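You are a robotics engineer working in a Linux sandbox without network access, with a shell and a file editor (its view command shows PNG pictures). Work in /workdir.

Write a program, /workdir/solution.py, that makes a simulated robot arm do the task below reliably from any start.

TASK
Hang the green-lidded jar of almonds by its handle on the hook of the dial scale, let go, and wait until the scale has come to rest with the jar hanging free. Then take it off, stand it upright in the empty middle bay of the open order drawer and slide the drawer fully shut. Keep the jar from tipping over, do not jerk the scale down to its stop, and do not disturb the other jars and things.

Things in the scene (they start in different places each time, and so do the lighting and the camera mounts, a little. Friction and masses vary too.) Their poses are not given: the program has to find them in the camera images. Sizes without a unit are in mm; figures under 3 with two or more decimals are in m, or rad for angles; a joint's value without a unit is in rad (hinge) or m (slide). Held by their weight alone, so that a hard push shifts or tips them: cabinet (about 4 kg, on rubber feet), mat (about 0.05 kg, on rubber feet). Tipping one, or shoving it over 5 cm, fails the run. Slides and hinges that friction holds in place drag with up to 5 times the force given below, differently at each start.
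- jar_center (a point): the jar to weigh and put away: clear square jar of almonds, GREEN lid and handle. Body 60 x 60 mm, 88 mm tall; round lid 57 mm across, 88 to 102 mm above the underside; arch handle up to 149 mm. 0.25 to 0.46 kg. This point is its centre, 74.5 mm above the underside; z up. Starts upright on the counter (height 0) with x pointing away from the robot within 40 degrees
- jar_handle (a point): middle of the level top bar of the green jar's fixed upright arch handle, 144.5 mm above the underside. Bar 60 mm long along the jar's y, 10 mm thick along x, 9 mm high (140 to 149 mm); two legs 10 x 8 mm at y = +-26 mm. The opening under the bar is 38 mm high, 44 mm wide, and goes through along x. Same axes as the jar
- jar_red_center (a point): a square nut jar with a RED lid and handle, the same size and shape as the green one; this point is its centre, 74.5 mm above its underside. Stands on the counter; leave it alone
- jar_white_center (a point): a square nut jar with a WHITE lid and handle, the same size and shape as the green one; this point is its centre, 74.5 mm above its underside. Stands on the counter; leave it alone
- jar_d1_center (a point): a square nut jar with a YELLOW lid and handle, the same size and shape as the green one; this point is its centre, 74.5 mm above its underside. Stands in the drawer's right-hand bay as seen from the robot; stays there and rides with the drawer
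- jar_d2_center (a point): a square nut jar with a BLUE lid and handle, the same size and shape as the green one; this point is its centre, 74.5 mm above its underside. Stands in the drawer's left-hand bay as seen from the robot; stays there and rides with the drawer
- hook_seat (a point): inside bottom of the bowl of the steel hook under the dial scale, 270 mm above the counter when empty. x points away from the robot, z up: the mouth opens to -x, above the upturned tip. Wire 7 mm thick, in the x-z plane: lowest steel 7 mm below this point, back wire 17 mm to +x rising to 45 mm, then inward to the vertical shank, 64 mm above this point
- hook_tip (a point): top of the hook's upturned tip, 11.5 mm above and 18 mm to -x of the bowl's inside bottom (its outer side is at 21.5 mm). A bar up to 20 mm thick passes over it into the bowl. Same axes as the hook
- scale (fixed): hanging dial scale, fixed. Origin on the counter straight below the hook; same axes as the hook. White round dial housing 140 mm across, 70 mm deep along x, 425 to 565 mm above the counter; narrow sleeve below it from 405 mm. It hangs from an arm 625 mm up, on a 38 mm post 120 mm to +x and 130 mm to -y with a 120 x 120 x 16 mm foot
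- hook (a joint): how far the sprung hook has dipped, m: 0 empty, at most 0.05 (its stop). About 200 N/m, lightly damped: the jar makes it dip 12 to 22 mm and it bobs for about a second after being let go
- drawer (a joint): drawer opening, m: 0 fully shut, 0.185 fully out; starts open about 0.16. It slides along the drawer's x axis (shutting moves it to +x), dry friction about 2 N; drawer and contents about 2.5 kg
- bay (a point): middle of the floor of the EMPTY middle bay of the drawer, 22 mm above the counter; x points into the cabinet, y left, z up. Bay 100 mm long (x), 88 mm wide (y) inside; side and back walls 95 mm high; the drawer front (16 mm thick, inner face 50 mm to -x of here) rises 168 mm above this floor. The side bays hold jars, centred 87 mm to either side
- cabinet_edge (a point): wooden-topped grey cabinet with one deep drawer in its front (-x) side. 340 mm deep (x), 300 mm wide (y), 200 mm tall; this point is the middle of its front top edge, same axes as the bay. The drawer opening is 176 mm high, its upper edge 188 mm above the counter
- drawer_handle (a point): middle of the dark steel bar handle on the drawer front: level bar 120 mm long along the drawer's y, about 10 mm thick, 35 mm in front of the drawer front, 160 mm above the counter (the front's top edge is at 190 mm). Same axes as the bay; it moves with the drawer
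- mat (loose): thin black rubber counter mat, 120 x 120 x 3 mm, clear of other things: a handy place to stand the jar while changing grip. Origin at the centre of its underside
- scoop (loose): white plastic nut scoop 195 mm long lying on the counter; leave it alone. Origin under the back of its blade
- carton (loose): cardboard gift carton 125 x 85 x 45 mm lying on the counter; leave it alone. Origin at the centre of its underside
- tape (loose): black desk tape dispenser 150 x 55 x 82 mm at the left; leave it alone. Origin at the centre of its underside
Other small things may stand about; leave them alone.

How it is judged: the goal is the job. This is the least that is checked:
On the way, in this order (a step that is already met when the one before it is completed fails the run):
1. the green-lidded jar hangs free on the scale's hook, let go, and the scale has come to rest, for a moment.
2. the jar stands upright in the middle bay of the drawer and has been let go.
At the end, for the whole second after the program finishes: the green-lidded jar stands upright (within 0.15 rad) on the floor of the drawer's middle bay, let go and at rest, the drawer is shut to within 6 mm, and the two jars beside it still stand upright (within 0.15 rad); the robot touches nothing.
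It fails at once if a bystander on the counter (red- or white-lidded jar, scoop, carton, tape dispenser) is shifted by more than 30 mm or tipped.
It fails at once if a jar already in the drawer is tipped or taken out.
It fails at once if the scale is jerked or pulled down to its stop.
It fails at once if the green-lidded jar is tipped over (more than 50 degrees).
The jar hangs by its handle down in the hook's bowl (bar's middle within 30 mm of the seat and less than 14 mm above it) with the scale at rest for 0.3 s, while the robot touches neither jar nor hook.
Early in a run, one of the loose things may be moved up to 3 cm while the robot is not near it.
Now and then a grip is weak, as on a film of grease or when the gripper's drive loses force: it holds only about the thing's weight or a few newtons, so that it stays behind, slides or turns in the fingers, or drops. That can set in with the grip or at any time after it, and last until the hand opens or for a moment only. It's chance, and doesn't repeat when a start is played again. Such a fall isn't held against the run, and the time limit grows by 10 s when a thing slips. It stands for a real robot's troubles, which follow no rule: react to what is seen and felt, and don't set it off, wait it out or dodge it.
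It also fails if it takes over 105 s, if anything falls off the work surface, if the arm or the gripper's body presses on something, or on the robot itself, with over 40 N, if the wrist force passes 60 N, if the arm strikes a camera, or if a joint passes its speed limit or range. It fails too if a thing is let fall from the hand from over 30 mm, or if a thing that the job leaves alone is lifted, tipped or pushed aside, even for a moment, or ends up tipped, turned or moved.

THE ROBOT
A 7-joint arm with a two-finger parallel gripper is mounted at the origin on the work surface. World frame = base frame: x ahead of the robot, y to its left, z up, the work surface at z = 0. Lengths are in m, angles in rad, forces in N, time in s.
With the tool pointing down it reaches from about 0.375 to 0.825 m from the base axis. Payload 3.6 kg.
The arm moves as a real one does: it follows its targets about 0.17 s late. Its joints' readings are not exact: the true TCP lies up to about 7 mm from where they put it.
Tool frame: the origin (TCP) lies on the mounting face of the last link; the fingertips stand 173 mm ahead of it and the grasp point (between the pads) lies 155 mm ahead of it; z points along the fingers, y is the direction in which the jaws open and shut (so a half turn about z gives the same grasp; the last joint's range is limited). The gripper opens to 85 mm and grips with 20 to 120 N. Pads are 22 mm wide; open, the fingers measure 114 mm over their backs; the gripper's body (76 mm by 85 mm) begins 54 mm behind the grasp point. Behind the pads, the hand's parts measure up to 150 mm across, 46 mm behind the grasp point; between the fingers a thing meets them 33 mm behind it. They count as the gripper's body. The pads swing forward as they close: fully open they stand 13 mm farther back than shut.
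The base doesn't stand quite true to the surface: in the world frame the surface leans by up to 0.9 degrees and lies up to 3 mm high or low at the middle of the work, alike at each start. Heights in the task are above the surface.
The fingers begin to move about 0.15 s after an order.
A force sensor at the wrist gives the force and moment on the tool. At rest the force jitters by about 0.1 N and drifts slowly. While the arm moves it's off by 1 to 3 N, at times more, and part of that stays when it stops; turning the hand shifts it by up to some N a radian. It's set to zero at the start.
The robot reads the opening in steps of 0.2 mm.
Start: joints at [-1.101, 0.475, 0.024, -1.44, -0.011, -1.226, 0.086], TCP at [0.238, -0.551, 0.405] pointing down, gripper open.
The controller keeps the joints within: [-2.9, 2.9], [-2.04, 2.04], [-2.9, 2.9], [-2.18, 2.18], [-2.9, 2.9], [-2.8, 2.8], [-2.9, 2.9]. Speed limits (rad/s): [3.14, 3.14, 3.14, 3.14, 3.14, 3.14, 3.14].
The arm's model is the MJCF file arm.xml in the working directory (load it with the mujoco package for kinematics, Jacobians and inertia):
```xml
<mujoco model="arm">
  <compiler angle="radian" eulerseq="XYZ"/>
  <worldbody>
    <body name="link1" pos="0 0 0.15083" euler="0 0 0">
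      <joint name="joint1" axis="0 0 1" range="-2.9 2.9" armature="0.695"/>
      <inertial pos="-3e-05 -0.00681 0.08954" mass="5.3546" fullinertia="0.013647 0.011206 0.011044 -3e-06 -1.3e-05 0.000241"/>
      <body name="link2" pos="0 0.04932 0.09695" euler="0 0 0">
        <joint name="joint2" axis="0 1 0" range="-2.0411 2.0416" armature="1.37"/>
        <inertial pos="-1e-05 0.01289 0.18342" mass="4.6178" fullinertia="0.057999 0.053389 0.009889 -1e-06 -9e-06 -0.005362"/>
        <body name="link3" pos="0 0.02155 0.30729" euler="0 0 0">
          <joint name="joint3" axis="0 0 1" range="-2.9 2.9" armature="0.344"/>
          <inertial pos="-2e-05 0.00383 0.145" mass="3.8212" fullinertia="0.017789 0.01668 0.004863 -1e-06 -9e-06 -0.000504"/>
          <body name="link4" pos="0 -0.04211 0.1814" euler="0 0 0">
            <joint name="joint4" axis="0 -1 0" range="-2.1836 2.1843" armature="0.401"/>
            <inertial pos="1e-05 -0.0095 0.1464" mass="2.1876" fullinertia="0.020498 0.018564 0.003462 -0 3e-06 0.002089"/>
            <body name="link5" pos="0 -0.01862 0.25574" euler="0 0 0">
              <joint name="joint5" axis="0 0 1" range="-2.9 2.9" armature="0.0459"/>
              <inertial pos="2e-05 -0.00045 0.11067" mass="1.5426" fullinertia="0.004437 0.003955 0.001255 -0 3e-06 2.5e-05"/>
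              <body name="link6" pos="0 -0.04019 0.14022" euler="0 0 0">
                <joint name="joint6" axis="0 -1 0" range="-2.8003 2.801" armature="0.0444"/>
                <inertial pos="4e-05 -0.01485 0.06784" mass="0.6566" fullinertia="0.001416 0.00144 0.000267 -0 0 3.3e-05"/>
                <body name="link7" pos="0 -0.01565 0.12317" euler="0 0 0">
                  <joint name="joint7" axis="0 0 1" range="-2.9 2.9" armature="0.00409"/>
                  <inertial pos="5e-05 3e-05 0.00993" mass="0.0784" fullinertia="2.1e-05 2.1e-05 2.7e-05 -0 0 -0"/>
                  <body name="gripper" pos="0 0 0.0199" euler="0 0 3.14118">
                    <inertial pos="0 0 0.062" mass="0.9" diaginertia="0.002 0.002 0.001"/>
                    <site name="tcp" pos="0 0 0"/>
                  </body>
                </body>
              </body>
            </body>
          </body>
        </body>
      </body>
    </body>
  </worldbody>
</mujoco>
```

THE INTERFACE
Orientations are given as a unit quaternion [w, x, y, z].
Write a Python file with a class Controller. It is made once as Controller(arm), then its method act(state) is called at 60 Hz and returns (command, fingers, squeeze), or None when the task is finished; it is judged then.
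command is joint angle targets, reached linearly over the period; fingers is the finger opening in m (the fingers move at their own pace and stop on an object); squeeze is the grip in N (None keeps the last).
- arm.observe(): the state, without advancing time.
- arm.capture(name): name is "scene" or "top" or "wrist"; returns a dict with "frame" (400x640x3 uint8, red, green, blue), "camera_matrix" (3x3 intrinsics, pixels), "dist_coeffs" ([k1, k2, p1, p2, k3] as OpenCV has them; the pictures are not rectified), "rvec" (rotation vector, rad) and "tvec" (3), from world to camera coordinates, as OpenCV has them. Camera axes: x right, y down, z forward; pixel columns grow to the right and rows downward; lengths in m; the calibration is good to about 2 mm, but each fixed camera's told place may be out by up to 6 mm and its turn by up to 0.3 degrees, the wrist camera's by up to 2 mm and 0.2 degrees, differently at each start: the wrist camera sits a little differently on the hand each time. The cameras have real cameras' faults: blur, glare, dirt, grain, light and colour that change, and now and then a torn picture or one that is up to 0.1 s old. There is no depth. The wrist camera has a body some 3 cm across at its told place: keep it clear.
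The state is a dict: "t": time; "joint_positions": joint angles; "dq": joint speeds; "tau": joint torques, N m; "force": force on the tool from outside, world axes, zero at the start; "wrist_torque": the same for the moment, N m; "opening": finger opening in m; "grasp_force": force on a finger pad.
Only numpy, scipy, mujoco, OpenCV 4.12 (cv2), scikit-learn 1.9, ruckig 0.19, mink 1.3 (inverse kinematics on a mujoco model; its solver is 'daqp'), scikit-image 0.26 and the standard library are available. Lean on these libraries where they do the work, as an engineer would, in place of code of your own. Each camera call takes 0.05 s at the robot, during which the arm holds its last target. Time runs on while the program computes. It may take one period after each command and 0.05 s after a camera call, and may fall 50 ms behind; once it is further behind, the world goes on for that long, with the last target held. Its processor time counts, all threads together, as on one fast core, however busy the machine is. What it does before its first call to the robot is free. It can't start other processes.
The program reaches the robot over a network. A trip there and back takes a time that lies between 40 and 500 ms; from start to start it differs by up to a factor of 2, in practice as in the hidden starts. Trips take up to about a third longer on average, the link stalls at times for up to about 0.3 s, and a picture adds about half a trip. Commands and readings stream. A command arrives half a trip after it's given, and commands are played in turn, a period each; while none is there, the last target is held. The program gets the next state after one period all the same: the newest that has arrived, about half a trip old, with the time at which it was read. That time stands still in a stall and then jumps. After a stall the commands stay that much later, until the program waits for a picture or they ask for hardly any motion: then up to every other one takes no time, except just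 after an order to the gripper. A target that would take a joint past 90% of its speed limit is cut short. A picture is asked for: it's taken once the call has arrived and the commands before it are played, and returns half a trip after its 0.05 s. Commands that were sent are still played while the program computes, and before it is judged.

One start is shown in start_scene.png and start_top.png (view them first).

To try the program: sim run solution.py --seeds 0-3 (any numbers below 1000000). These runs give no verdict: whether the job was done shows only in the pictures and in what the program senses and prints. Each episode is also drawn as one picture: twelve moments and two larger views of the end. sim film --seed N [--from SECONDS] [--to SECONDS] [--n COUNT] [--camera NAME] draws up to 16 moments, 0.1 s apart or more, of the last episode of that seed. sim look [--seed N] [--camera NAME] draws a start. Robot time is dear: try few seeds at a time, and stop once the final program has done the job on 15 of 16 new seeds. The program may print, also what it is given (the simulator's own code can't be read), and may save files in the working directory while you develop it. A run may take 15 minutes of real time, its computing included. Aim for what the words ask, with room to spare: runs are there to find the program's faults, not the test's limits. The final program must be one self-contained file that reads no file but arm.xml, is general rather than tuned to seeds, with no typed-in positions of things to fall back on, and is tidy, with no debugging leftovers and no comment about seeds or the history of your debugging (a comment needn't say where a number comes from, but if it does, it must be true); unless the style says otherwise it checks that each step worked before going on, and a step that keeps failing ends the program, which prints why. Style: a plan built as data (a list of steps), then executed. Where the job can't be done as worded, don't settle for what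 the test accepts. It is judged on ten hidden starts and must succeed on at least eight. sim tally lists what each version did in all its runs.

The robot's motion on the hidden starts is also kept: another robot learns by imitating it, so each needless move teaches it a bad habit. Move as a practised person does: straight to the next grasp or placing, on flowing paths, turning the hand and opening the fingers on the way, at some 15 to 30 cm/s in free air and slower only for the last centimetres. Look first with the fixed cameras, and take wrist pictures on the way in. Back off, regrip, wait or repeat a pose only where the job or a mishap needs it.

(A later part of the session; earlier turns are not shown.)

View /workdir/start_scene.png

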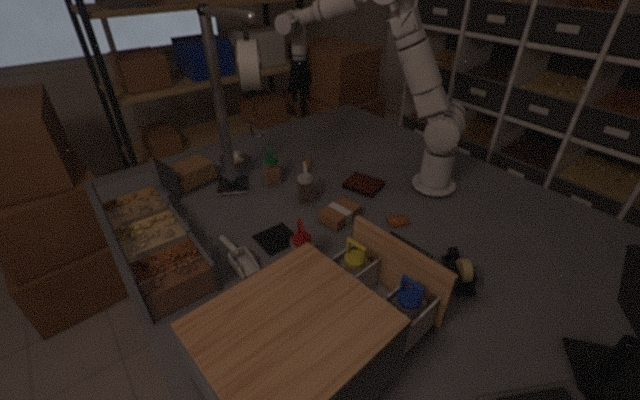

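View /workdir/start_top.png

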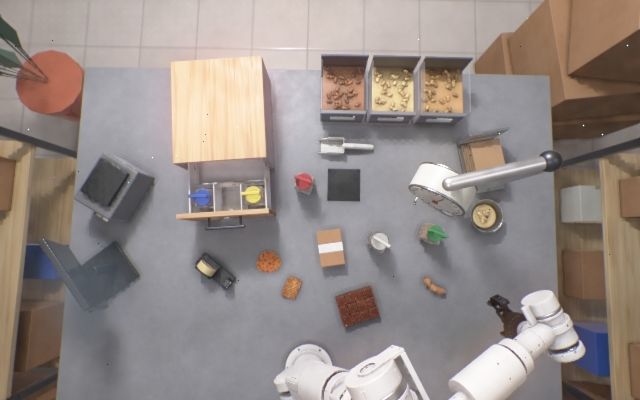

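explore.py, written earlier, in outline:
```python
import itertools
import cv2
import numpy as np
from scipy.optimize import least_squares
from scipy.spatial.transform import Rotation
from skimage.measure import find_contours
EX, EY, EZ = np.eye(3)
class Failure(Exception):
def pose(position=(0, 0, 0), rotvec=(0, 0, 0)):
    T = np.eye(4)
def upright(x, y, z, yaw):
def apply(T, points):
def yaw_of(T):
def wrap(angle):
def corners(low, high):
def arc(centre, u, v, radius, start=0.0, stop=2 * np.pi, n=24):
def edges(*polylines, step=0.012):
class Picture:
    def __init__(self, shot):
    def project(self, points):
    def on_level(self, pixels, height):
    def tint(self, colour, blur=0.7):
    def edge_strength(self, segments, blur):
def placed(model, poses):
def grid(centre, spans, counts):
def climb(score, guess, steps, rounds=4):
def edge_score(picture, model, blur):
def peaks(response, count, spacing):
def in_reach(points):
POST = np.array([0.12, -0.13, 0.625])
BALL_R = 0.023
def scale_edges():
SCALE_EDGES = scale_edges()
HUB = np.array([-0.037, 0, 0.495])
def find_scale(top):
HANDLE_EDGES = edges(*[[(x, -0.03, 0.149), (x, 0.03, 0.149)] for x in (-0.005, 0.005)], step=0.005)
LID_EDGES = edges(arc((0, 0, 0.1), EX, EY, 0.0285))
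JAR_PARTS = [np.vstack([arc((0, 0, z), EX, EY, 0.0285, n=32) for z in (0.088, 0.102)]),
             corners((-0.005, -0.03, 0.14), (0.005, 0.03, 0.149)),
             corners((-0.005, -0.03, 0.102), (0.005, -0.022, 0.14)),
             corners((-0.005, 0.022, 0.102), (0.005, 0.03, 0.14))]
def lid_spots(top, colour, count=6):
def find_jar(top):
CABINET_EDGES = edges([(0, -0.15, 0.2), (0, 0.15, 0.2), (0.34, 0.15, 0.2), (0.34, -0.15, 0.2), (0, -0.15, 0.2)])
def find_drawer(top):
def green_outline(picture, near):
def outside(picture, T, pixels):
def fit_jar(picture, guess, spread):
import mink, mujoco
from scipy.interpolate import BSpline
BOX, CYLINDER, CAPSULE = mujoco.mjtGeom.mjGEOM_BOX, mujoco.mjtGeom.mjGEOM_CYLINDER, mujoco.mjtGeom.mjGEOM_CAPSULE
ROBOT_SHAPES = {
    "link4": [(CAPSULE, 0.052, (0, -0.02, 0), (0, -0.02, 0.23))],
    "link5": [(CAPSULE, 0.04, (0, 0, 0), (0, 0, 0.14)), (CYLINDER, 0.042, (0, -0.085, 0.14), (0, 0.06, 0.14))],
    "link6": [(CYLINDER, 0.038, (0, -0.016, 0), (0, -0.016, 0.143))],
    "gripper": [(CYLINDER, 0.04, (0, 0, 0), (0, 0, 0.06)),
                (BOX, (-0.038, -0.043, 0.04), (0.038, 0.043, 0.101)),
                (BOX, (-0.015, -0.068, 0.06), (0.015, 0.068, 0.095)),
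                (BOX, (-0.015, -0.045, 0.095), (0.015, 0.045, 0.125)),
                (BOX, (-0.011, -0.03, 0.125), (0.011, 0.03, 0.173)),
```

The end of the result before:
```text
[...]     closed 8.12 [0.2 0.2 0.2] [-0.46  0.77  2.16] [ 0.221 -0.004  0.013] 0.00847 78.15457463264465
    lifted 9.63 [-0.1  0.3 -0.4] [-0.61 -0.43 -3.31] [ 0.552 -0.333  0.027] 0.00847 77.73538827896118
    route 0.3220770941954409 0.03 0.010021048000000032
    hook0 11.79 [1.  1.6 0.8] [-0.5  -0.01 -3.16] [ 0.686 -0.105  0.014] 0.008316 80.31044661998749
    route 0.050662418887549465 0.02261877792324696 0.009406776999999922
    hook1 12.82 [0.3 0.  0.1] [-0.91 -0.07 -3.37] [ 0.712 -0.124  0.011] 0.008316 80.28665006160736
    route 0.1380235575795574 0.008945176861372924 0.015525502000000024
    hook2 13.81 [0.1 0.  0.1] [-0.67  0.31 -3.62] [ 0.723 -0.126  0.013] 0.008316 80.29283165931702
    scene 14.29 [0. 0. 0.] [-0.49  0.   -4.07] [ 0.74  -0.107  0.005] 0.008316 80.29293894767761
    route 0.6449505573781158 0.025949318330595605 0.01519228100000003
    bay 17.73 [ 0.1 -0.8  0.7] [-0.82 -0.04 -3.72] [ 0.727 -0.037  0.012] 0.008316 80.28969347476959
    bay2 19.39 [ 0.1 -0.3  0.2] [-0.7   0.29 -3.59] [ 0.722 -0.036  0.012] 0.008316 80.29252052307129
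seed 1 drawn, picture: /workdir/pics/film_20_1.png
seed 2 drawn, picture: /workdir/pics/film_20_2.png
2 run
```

```bash
cd /workdir; cat > t6.py <<'E'
from explore import *
np.set_printoptions(precision=2,suppress=True,linewidth=200)
for tag in '30':
    log,pics,info=pickle.load(open(f'data/e_{tag}.pkl','rb'))
    ims=[c['frame'][...,::-1] for n,c,st in pics if n in('pre','pre2','at','lifted','hook0','hook1','hook2','bay','bay2')]
    cv2.imwrite(f'pics/z{tag}.png',np.vstack([np.hstack(ims[i:i+3]) for i in (0,3,6)]))
    for st,c in log:
        if np.linalg.norm(st['force'])>8:print(round(st['t'],2),st['force'],st['opening'])
E
python t6.py
```

View /workdir/pics/z3.png

View /workdir/pics/z0.png

```text
4.5 [-3.13 -3.52  9.65] 0.050050000000000004
4.53 [-3.49 -3.62 14.14] 0.050050000000000004
4.53 [-4.06 -4.07 15.01] 0.050050000000000004
4.55 [-4.22 -4.98 17.84] 0.050050000000000004
4.57 [-0.9  -4.19 21.63] 0.050050000000000004
4.59 [-1.38 -3.76 27.47] 0.050050000000000004
4.6 [-0.58 -2.33 29.1 ] 0.050050000000000004
4.62 [-1.58 -2.96 35.26] 0.050050000000000004
4.63 [-2.83 -3.14 41.08] 0.050050000000000004
4.66 [-8.74 -3.4  44.05] 0.050050000000000004
4.67 [-9.71 -2.94 44.77] 0.050050000000000004
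4.68 [-9.97 -3.48 48.78] 0.050050000000000004
4.71 [  9.   -17.05   2.22] 0.050050000000000004
```

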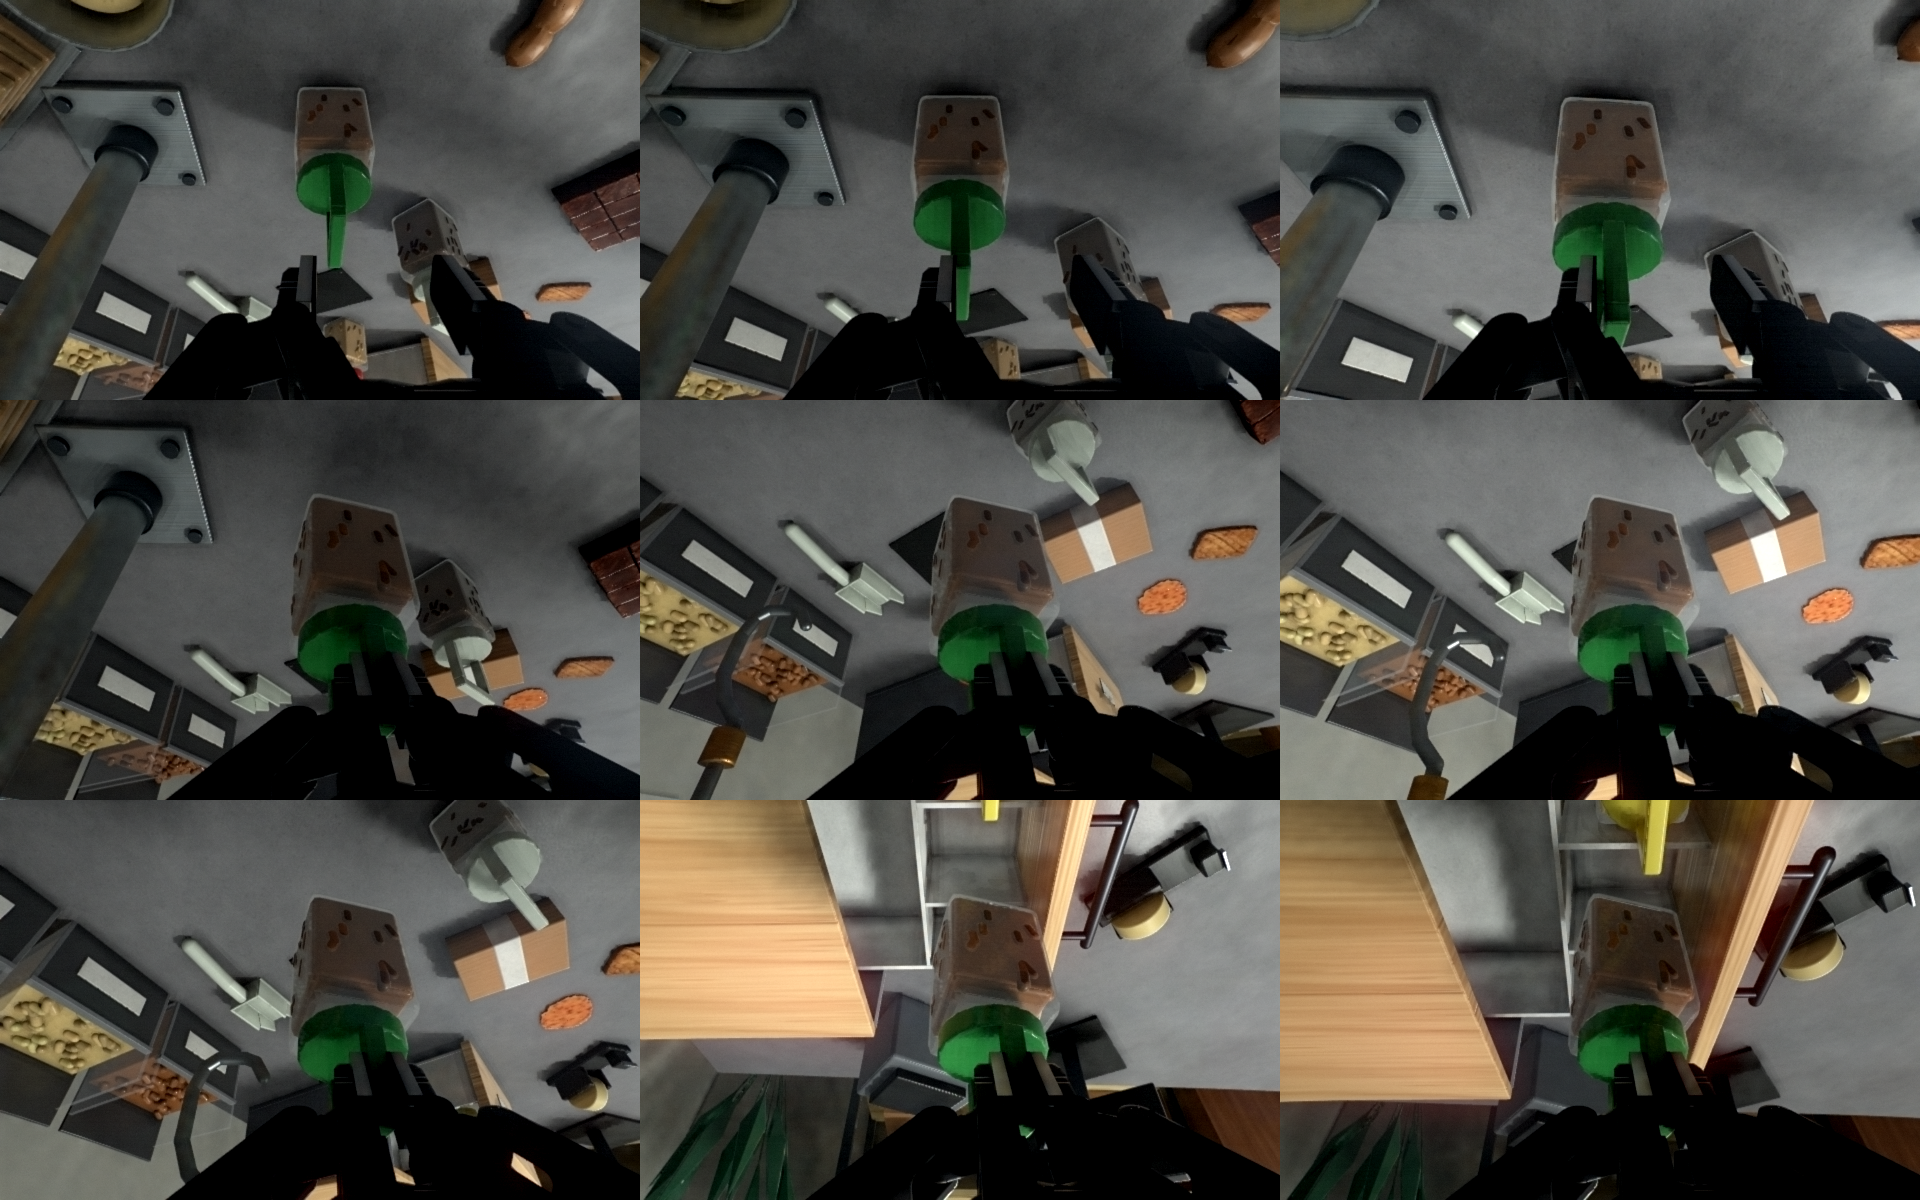

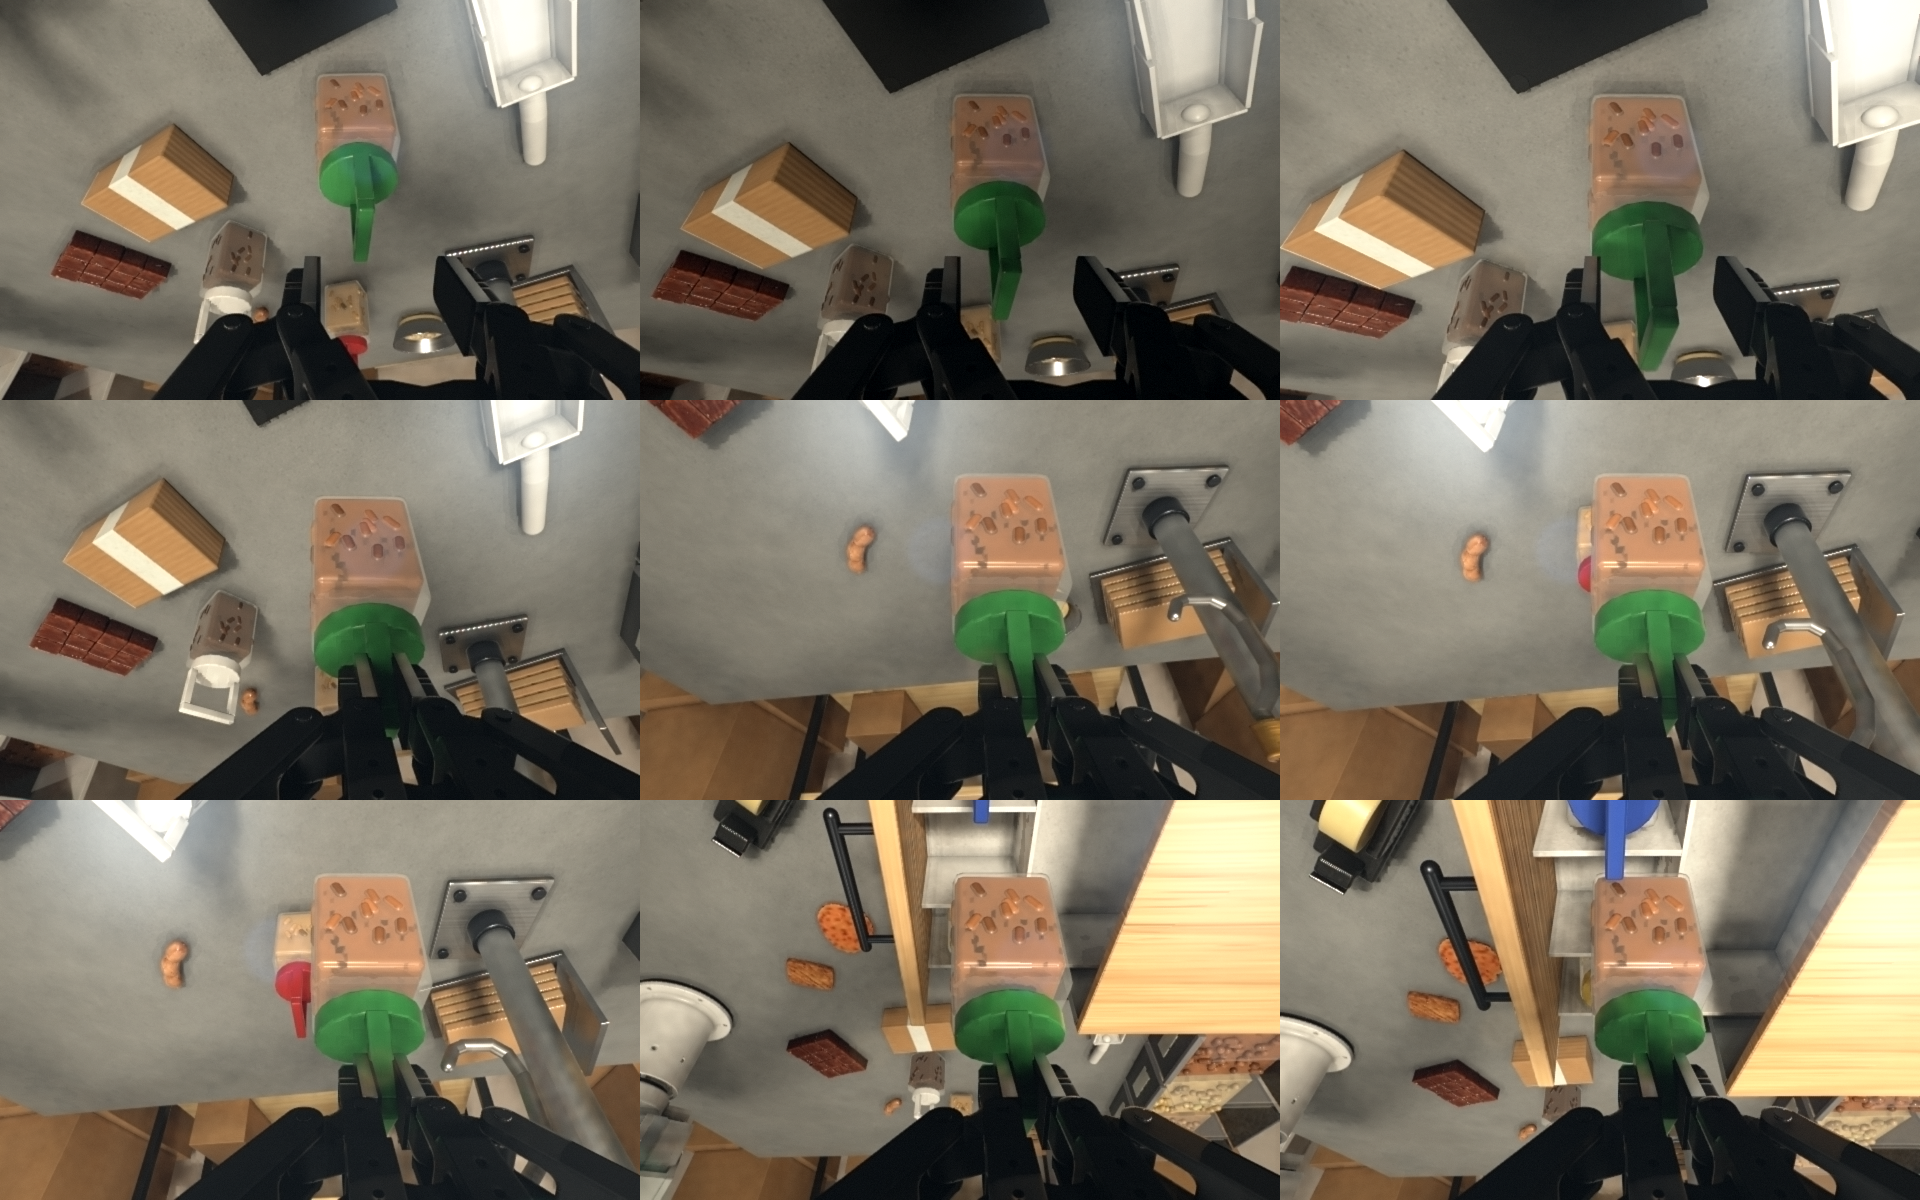

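```bash
cd /workdir; cat > t6.py <<'E'
from explore import *
np.set_printoptions(precision=1,suppress=True,linewidth=200)
k=Kinematics();ims=[]
for tag in '30':
    log,pics,(S,J,C)=pickle.load(open(f'data/e_{tag}.pkl','rb'));F=upright(0,0,0,np.pi*(tag=='3'))
    print('top',J[:3,3]*1e3,np.degrees(yaw_of(J@F)))
    for n,c,st in pics:
        if n=='scene':continue
        P=Picture(c);H=k.hand(st['joint_positions']);inhand=n not in('pre','pre2','at')
        g=H@np.linalg.inv(GRIP) if inhand else J@F
        for sp in ((.03,.03,.01,1e-4,1e-4,.3),(.03,.03,.01,.1,.1,.3)):
            T,e=fit_jar(P,g,sp);R=np.linalg.inv(g)@T if inhand else T
            print(n,apply(R,(0,0,.14))*1e3,Rotation.from_matrix(R[:3,:3]).as_euler('xyz',degrees=True),round(e,2),end='   ')
        print((np.linalg.inv(H)@np.linalg.inv(P.world_to_camera))[:3,3]*1e3)
        if n in('pre','pre2','at','lifted'):
            im=cv2.resize(c['frame'][...,::-1],None,fx=3,fy=3)
            for u in green_outline(P,0):cv2.circle(im,tuple((u*3+1.5).astype(int)),1,(0,0,255),-1)
            for p in JAR_PARTS:cv2.polylines(im,[cv2.convexHull((P.project(apply(T,p))*3+1.5).astype(np.int32))],True,(255,255,0))
            ims.append(im[400:1120,800:1280])
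    print([(round(st['t'],1),round(st['grasp_force']),st['opening']) for st,c in log[::8] if 7<st['t']<12])
cv2.imwrite('pics/z.png',np.vstack([np.hstack(ims[:4]),np.hstack(ims[4:])]))
E
python t6.py
```

View /workdir/pics/z.png

```text
top [ 469.2 -411.8    0. ] 153.7285779854693
pre [ 483.6 -415.5  125.9] [  0.    0.  153.5] 0.96   pre [ 483.6 -415.5  126.2] [  0.4   0.  153.5] 0.96   [  75.7  -25.7 -124.9]
pre2 [ 506.6 -426.   126.7] [ -0.    0.  153.4] 0.73   pre2 [ 505.9 -425.3  126. ] [ -0.7   1.5 155.5] 0.81   [  76.   -25.2 -124.7]
at [ 504.  -420.6  126.2] [ -0.    0.  150.2] 0.54   at [ 500.8 -419.9  125.3] [ -2.8   4.6 162.2] 0.49   [  76.1  -25.2 -124.7]
closed [ -6.7 -13.2 133.5] [  0.    0.  -45.6] 0.38   closed [ -5.8 -15.8 133.7] [12.6  5.1 -8.6] 0.35   [  76.1  -25.2 -124.6]
lifted [ -7.  -12.1 133.9] [ -0.    0.  -46.5] 0.39   lifted [ -6.1  -6.7 140.4] [15.7  8.3 -6.4] 0.31   [  76.2  -25.2 -124.4]
hook0 [ -8.  -13.8 133.6] [ -0.    0.  -45.4] 0.34   hook0 [ -6.7 -15.6 134.2] [13.2  4.1 -8.3] 0.36   [  76.1  -25.3 -124.8]
hook1 [ -7.5 -16.  131.5] [ -0.   0. -46.] 0.31   hook1 [ -7.1 -14.3 135.1] [11.6  2.9 -7.8] 0.36   [  76.1  -25.1 -124.6]
hook2 [ -7.7 -11.3 135.2] [  0.    0.  -39.4] 0.4   hook2 [ -7.1 -15.4 134.1] [12.8  3.7 -8.8] 0.4   [  76.1  -25.1 -124.6]
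bay [-43.9  96.  178.2] [  0.    0.  -84.6] 0.12   bay [-43.8  81.6 189.6] [   2.8   17.8 -118. ] 0.12   [  76.1  -25.4 -124.9]
bay2 [-43.5  95.9 178.7] [  0.   0. -81.] 0.11   bay2 [-33.7  79.6 209.9] [  9.6  26.9 -41. ] 0.12   [  76.   -25.3 -124.7]
[(7.0, 76, 0.008932), (7.2, 75, 0.008932), (7.3, 75, 0.008932), (7.5, 75, 0.008932), (7.6, 75, 0.008932), (7.7, 75, 0.008932), (7.8, 75, 0.008932), (8.3, 75, 0.008932), (8.4, 75, 0.008932), (8.5, 75, 0.008932), (8.7, 75, 0.008932), (8.8, 75, 0.008932), (8.9, 75, 0.008932), (9.1, 76, 0.008932), (9.2, 75, 0.008932), (9.3, 75, 0.008932), (9.5, 75, 0.008932), (9.6, 75, 0.008932), (9.7, 75, 0.008932), (10.1, 75, 0.008932), (10.3, 75, 0.008932), (10.4, 75, 0.008932), (10.5, 75, 0.008932), (10.7, 75, 0.008932), (10.8, 75, 0.008932), (10.9, 75, 0.008932), (11.4, 75, 0.008932), (11.5, 75, 0.008932), (11.6, 75, 0.008932), (11.8, 75, 0.008932), (11.9, 75, 0.008932)]
top [ 645.6 -103.8    0. ] -29.90312317557121
pre [652.2 -98.3 127.6] [  0.    0.  -28.2] 0.87   pre [652.  -98.2 128.7] [  1.6   0.  -27.8] 0.88   [  75.9  -25.4 -124.8]
pre2 [ 651.7 -100.2  127.3] [  0.    0.  -27.5] 0.93   pre2 [ 651.6 -100.1  128.1] [  1.3   0.1 -27.4] 0.94   [  76.1  -25.2 -124.7]
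at [652.3 -98.8 129.4] [  0.    0.  -27.7] 0.86   at [652.2 -98.9 129.7] [  1.1   0.1 -27.6] 0.87   [  75.7  -25.  -124.5]
closed [  1.   -5.  140.1] [ 0. -0. -0.] 0.58   closed [  2.9 -10.  137.7] [12.2  0.7 14.8] 0.35   [  76.1  -25.2 -124.6]
lifted [  1.4  -5.4 138.9] [ 0.  -0.  10.6] 0.56   lifted [  3.2  -6.9 139.2] [ 7.6  2.5 12.1] 0.46   [  76.4  -25.3 -124.6]
hook0 [  2.7  -3.1 130.8] [ 0.  -0.   1.9] 0.43   hook0 [  1.3  -3.7 132.9] [ 7.2 -1.1 -0.8] 0.63   [  77.1  -24.9 -125.5]
hook1 [  1.9  -4.1 130.5] [ 0.  -0.   3.4] 0.42   hook1 [  0.7  -4.1 133.5] [ 7.3 -0.8  1.3] 0.65   [  76.1  -25.4 -124.6]
hook2 [  2.1  -4.4 130.1] [ 0.  -0.   8.4] 0.38   hook2 [  1.2  -3.7 133.7] [ 7.2 -0.9  7. ] 0.65   [  76.1  -25.3 -124.6]
bay [  2.1  -5.9 129.1] [ 0. -0. -4.] 0.6   bay [  1.1  -6.5 130.3] [ 4.2 -0.5 -4.1] 0.74   [  76.1  -25.9 -125.1]
bay2 [  3.4  -7.  128.1] [ 0.  -0.  -4.2] 0.51   bay2 [  2.3  -6.8 130. ] [ 4.4 -0.3 -4.5] 0.63   [  76.1  -25.2 -124.7]
[(7.1, 0, 0.050050000000000004), (7.2, 0, 0.047586), (7.3, 0, 0.02926), (7.5, 70, 0.008624), (7.6, 78, 0.00847), (7.7, 78, 0.00847), (7.9, 78, 0.00847), (8.2, 78, 0.00847), (8.3, 78, 0.00847), (8.4, 78, 0.00847), (8.6, 78, 0.00847), (8.7, 78, 0.00847), (8.8, 78, 0.00847), (9.0, 78, 0.00847), (9.1, 78, 0.00847), (9.2, 78, 0.00847), (9.4, 78, 0.00847), (9.7, 35, 0.009394), (9.8, 80, 0.008316), (10.0, 80, 0.008316), (10.1, 80, 0.008316), (10.2, 80, 0.008316), (10.4, 80, 0.008316), (10.5, 80, 0.008316), (10.6, 80, 0.008316), (10.8, 80, 0.008316), (10.9, 80, 0.008316), (11.0, 80, 0.008316), (11.2, 80, 0.008316), (11.3, 80, 0.008316), (11.4, 80, 0.008316), (11.6, 80, 0.008316), (11.9, 80, 0.008316)]
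```

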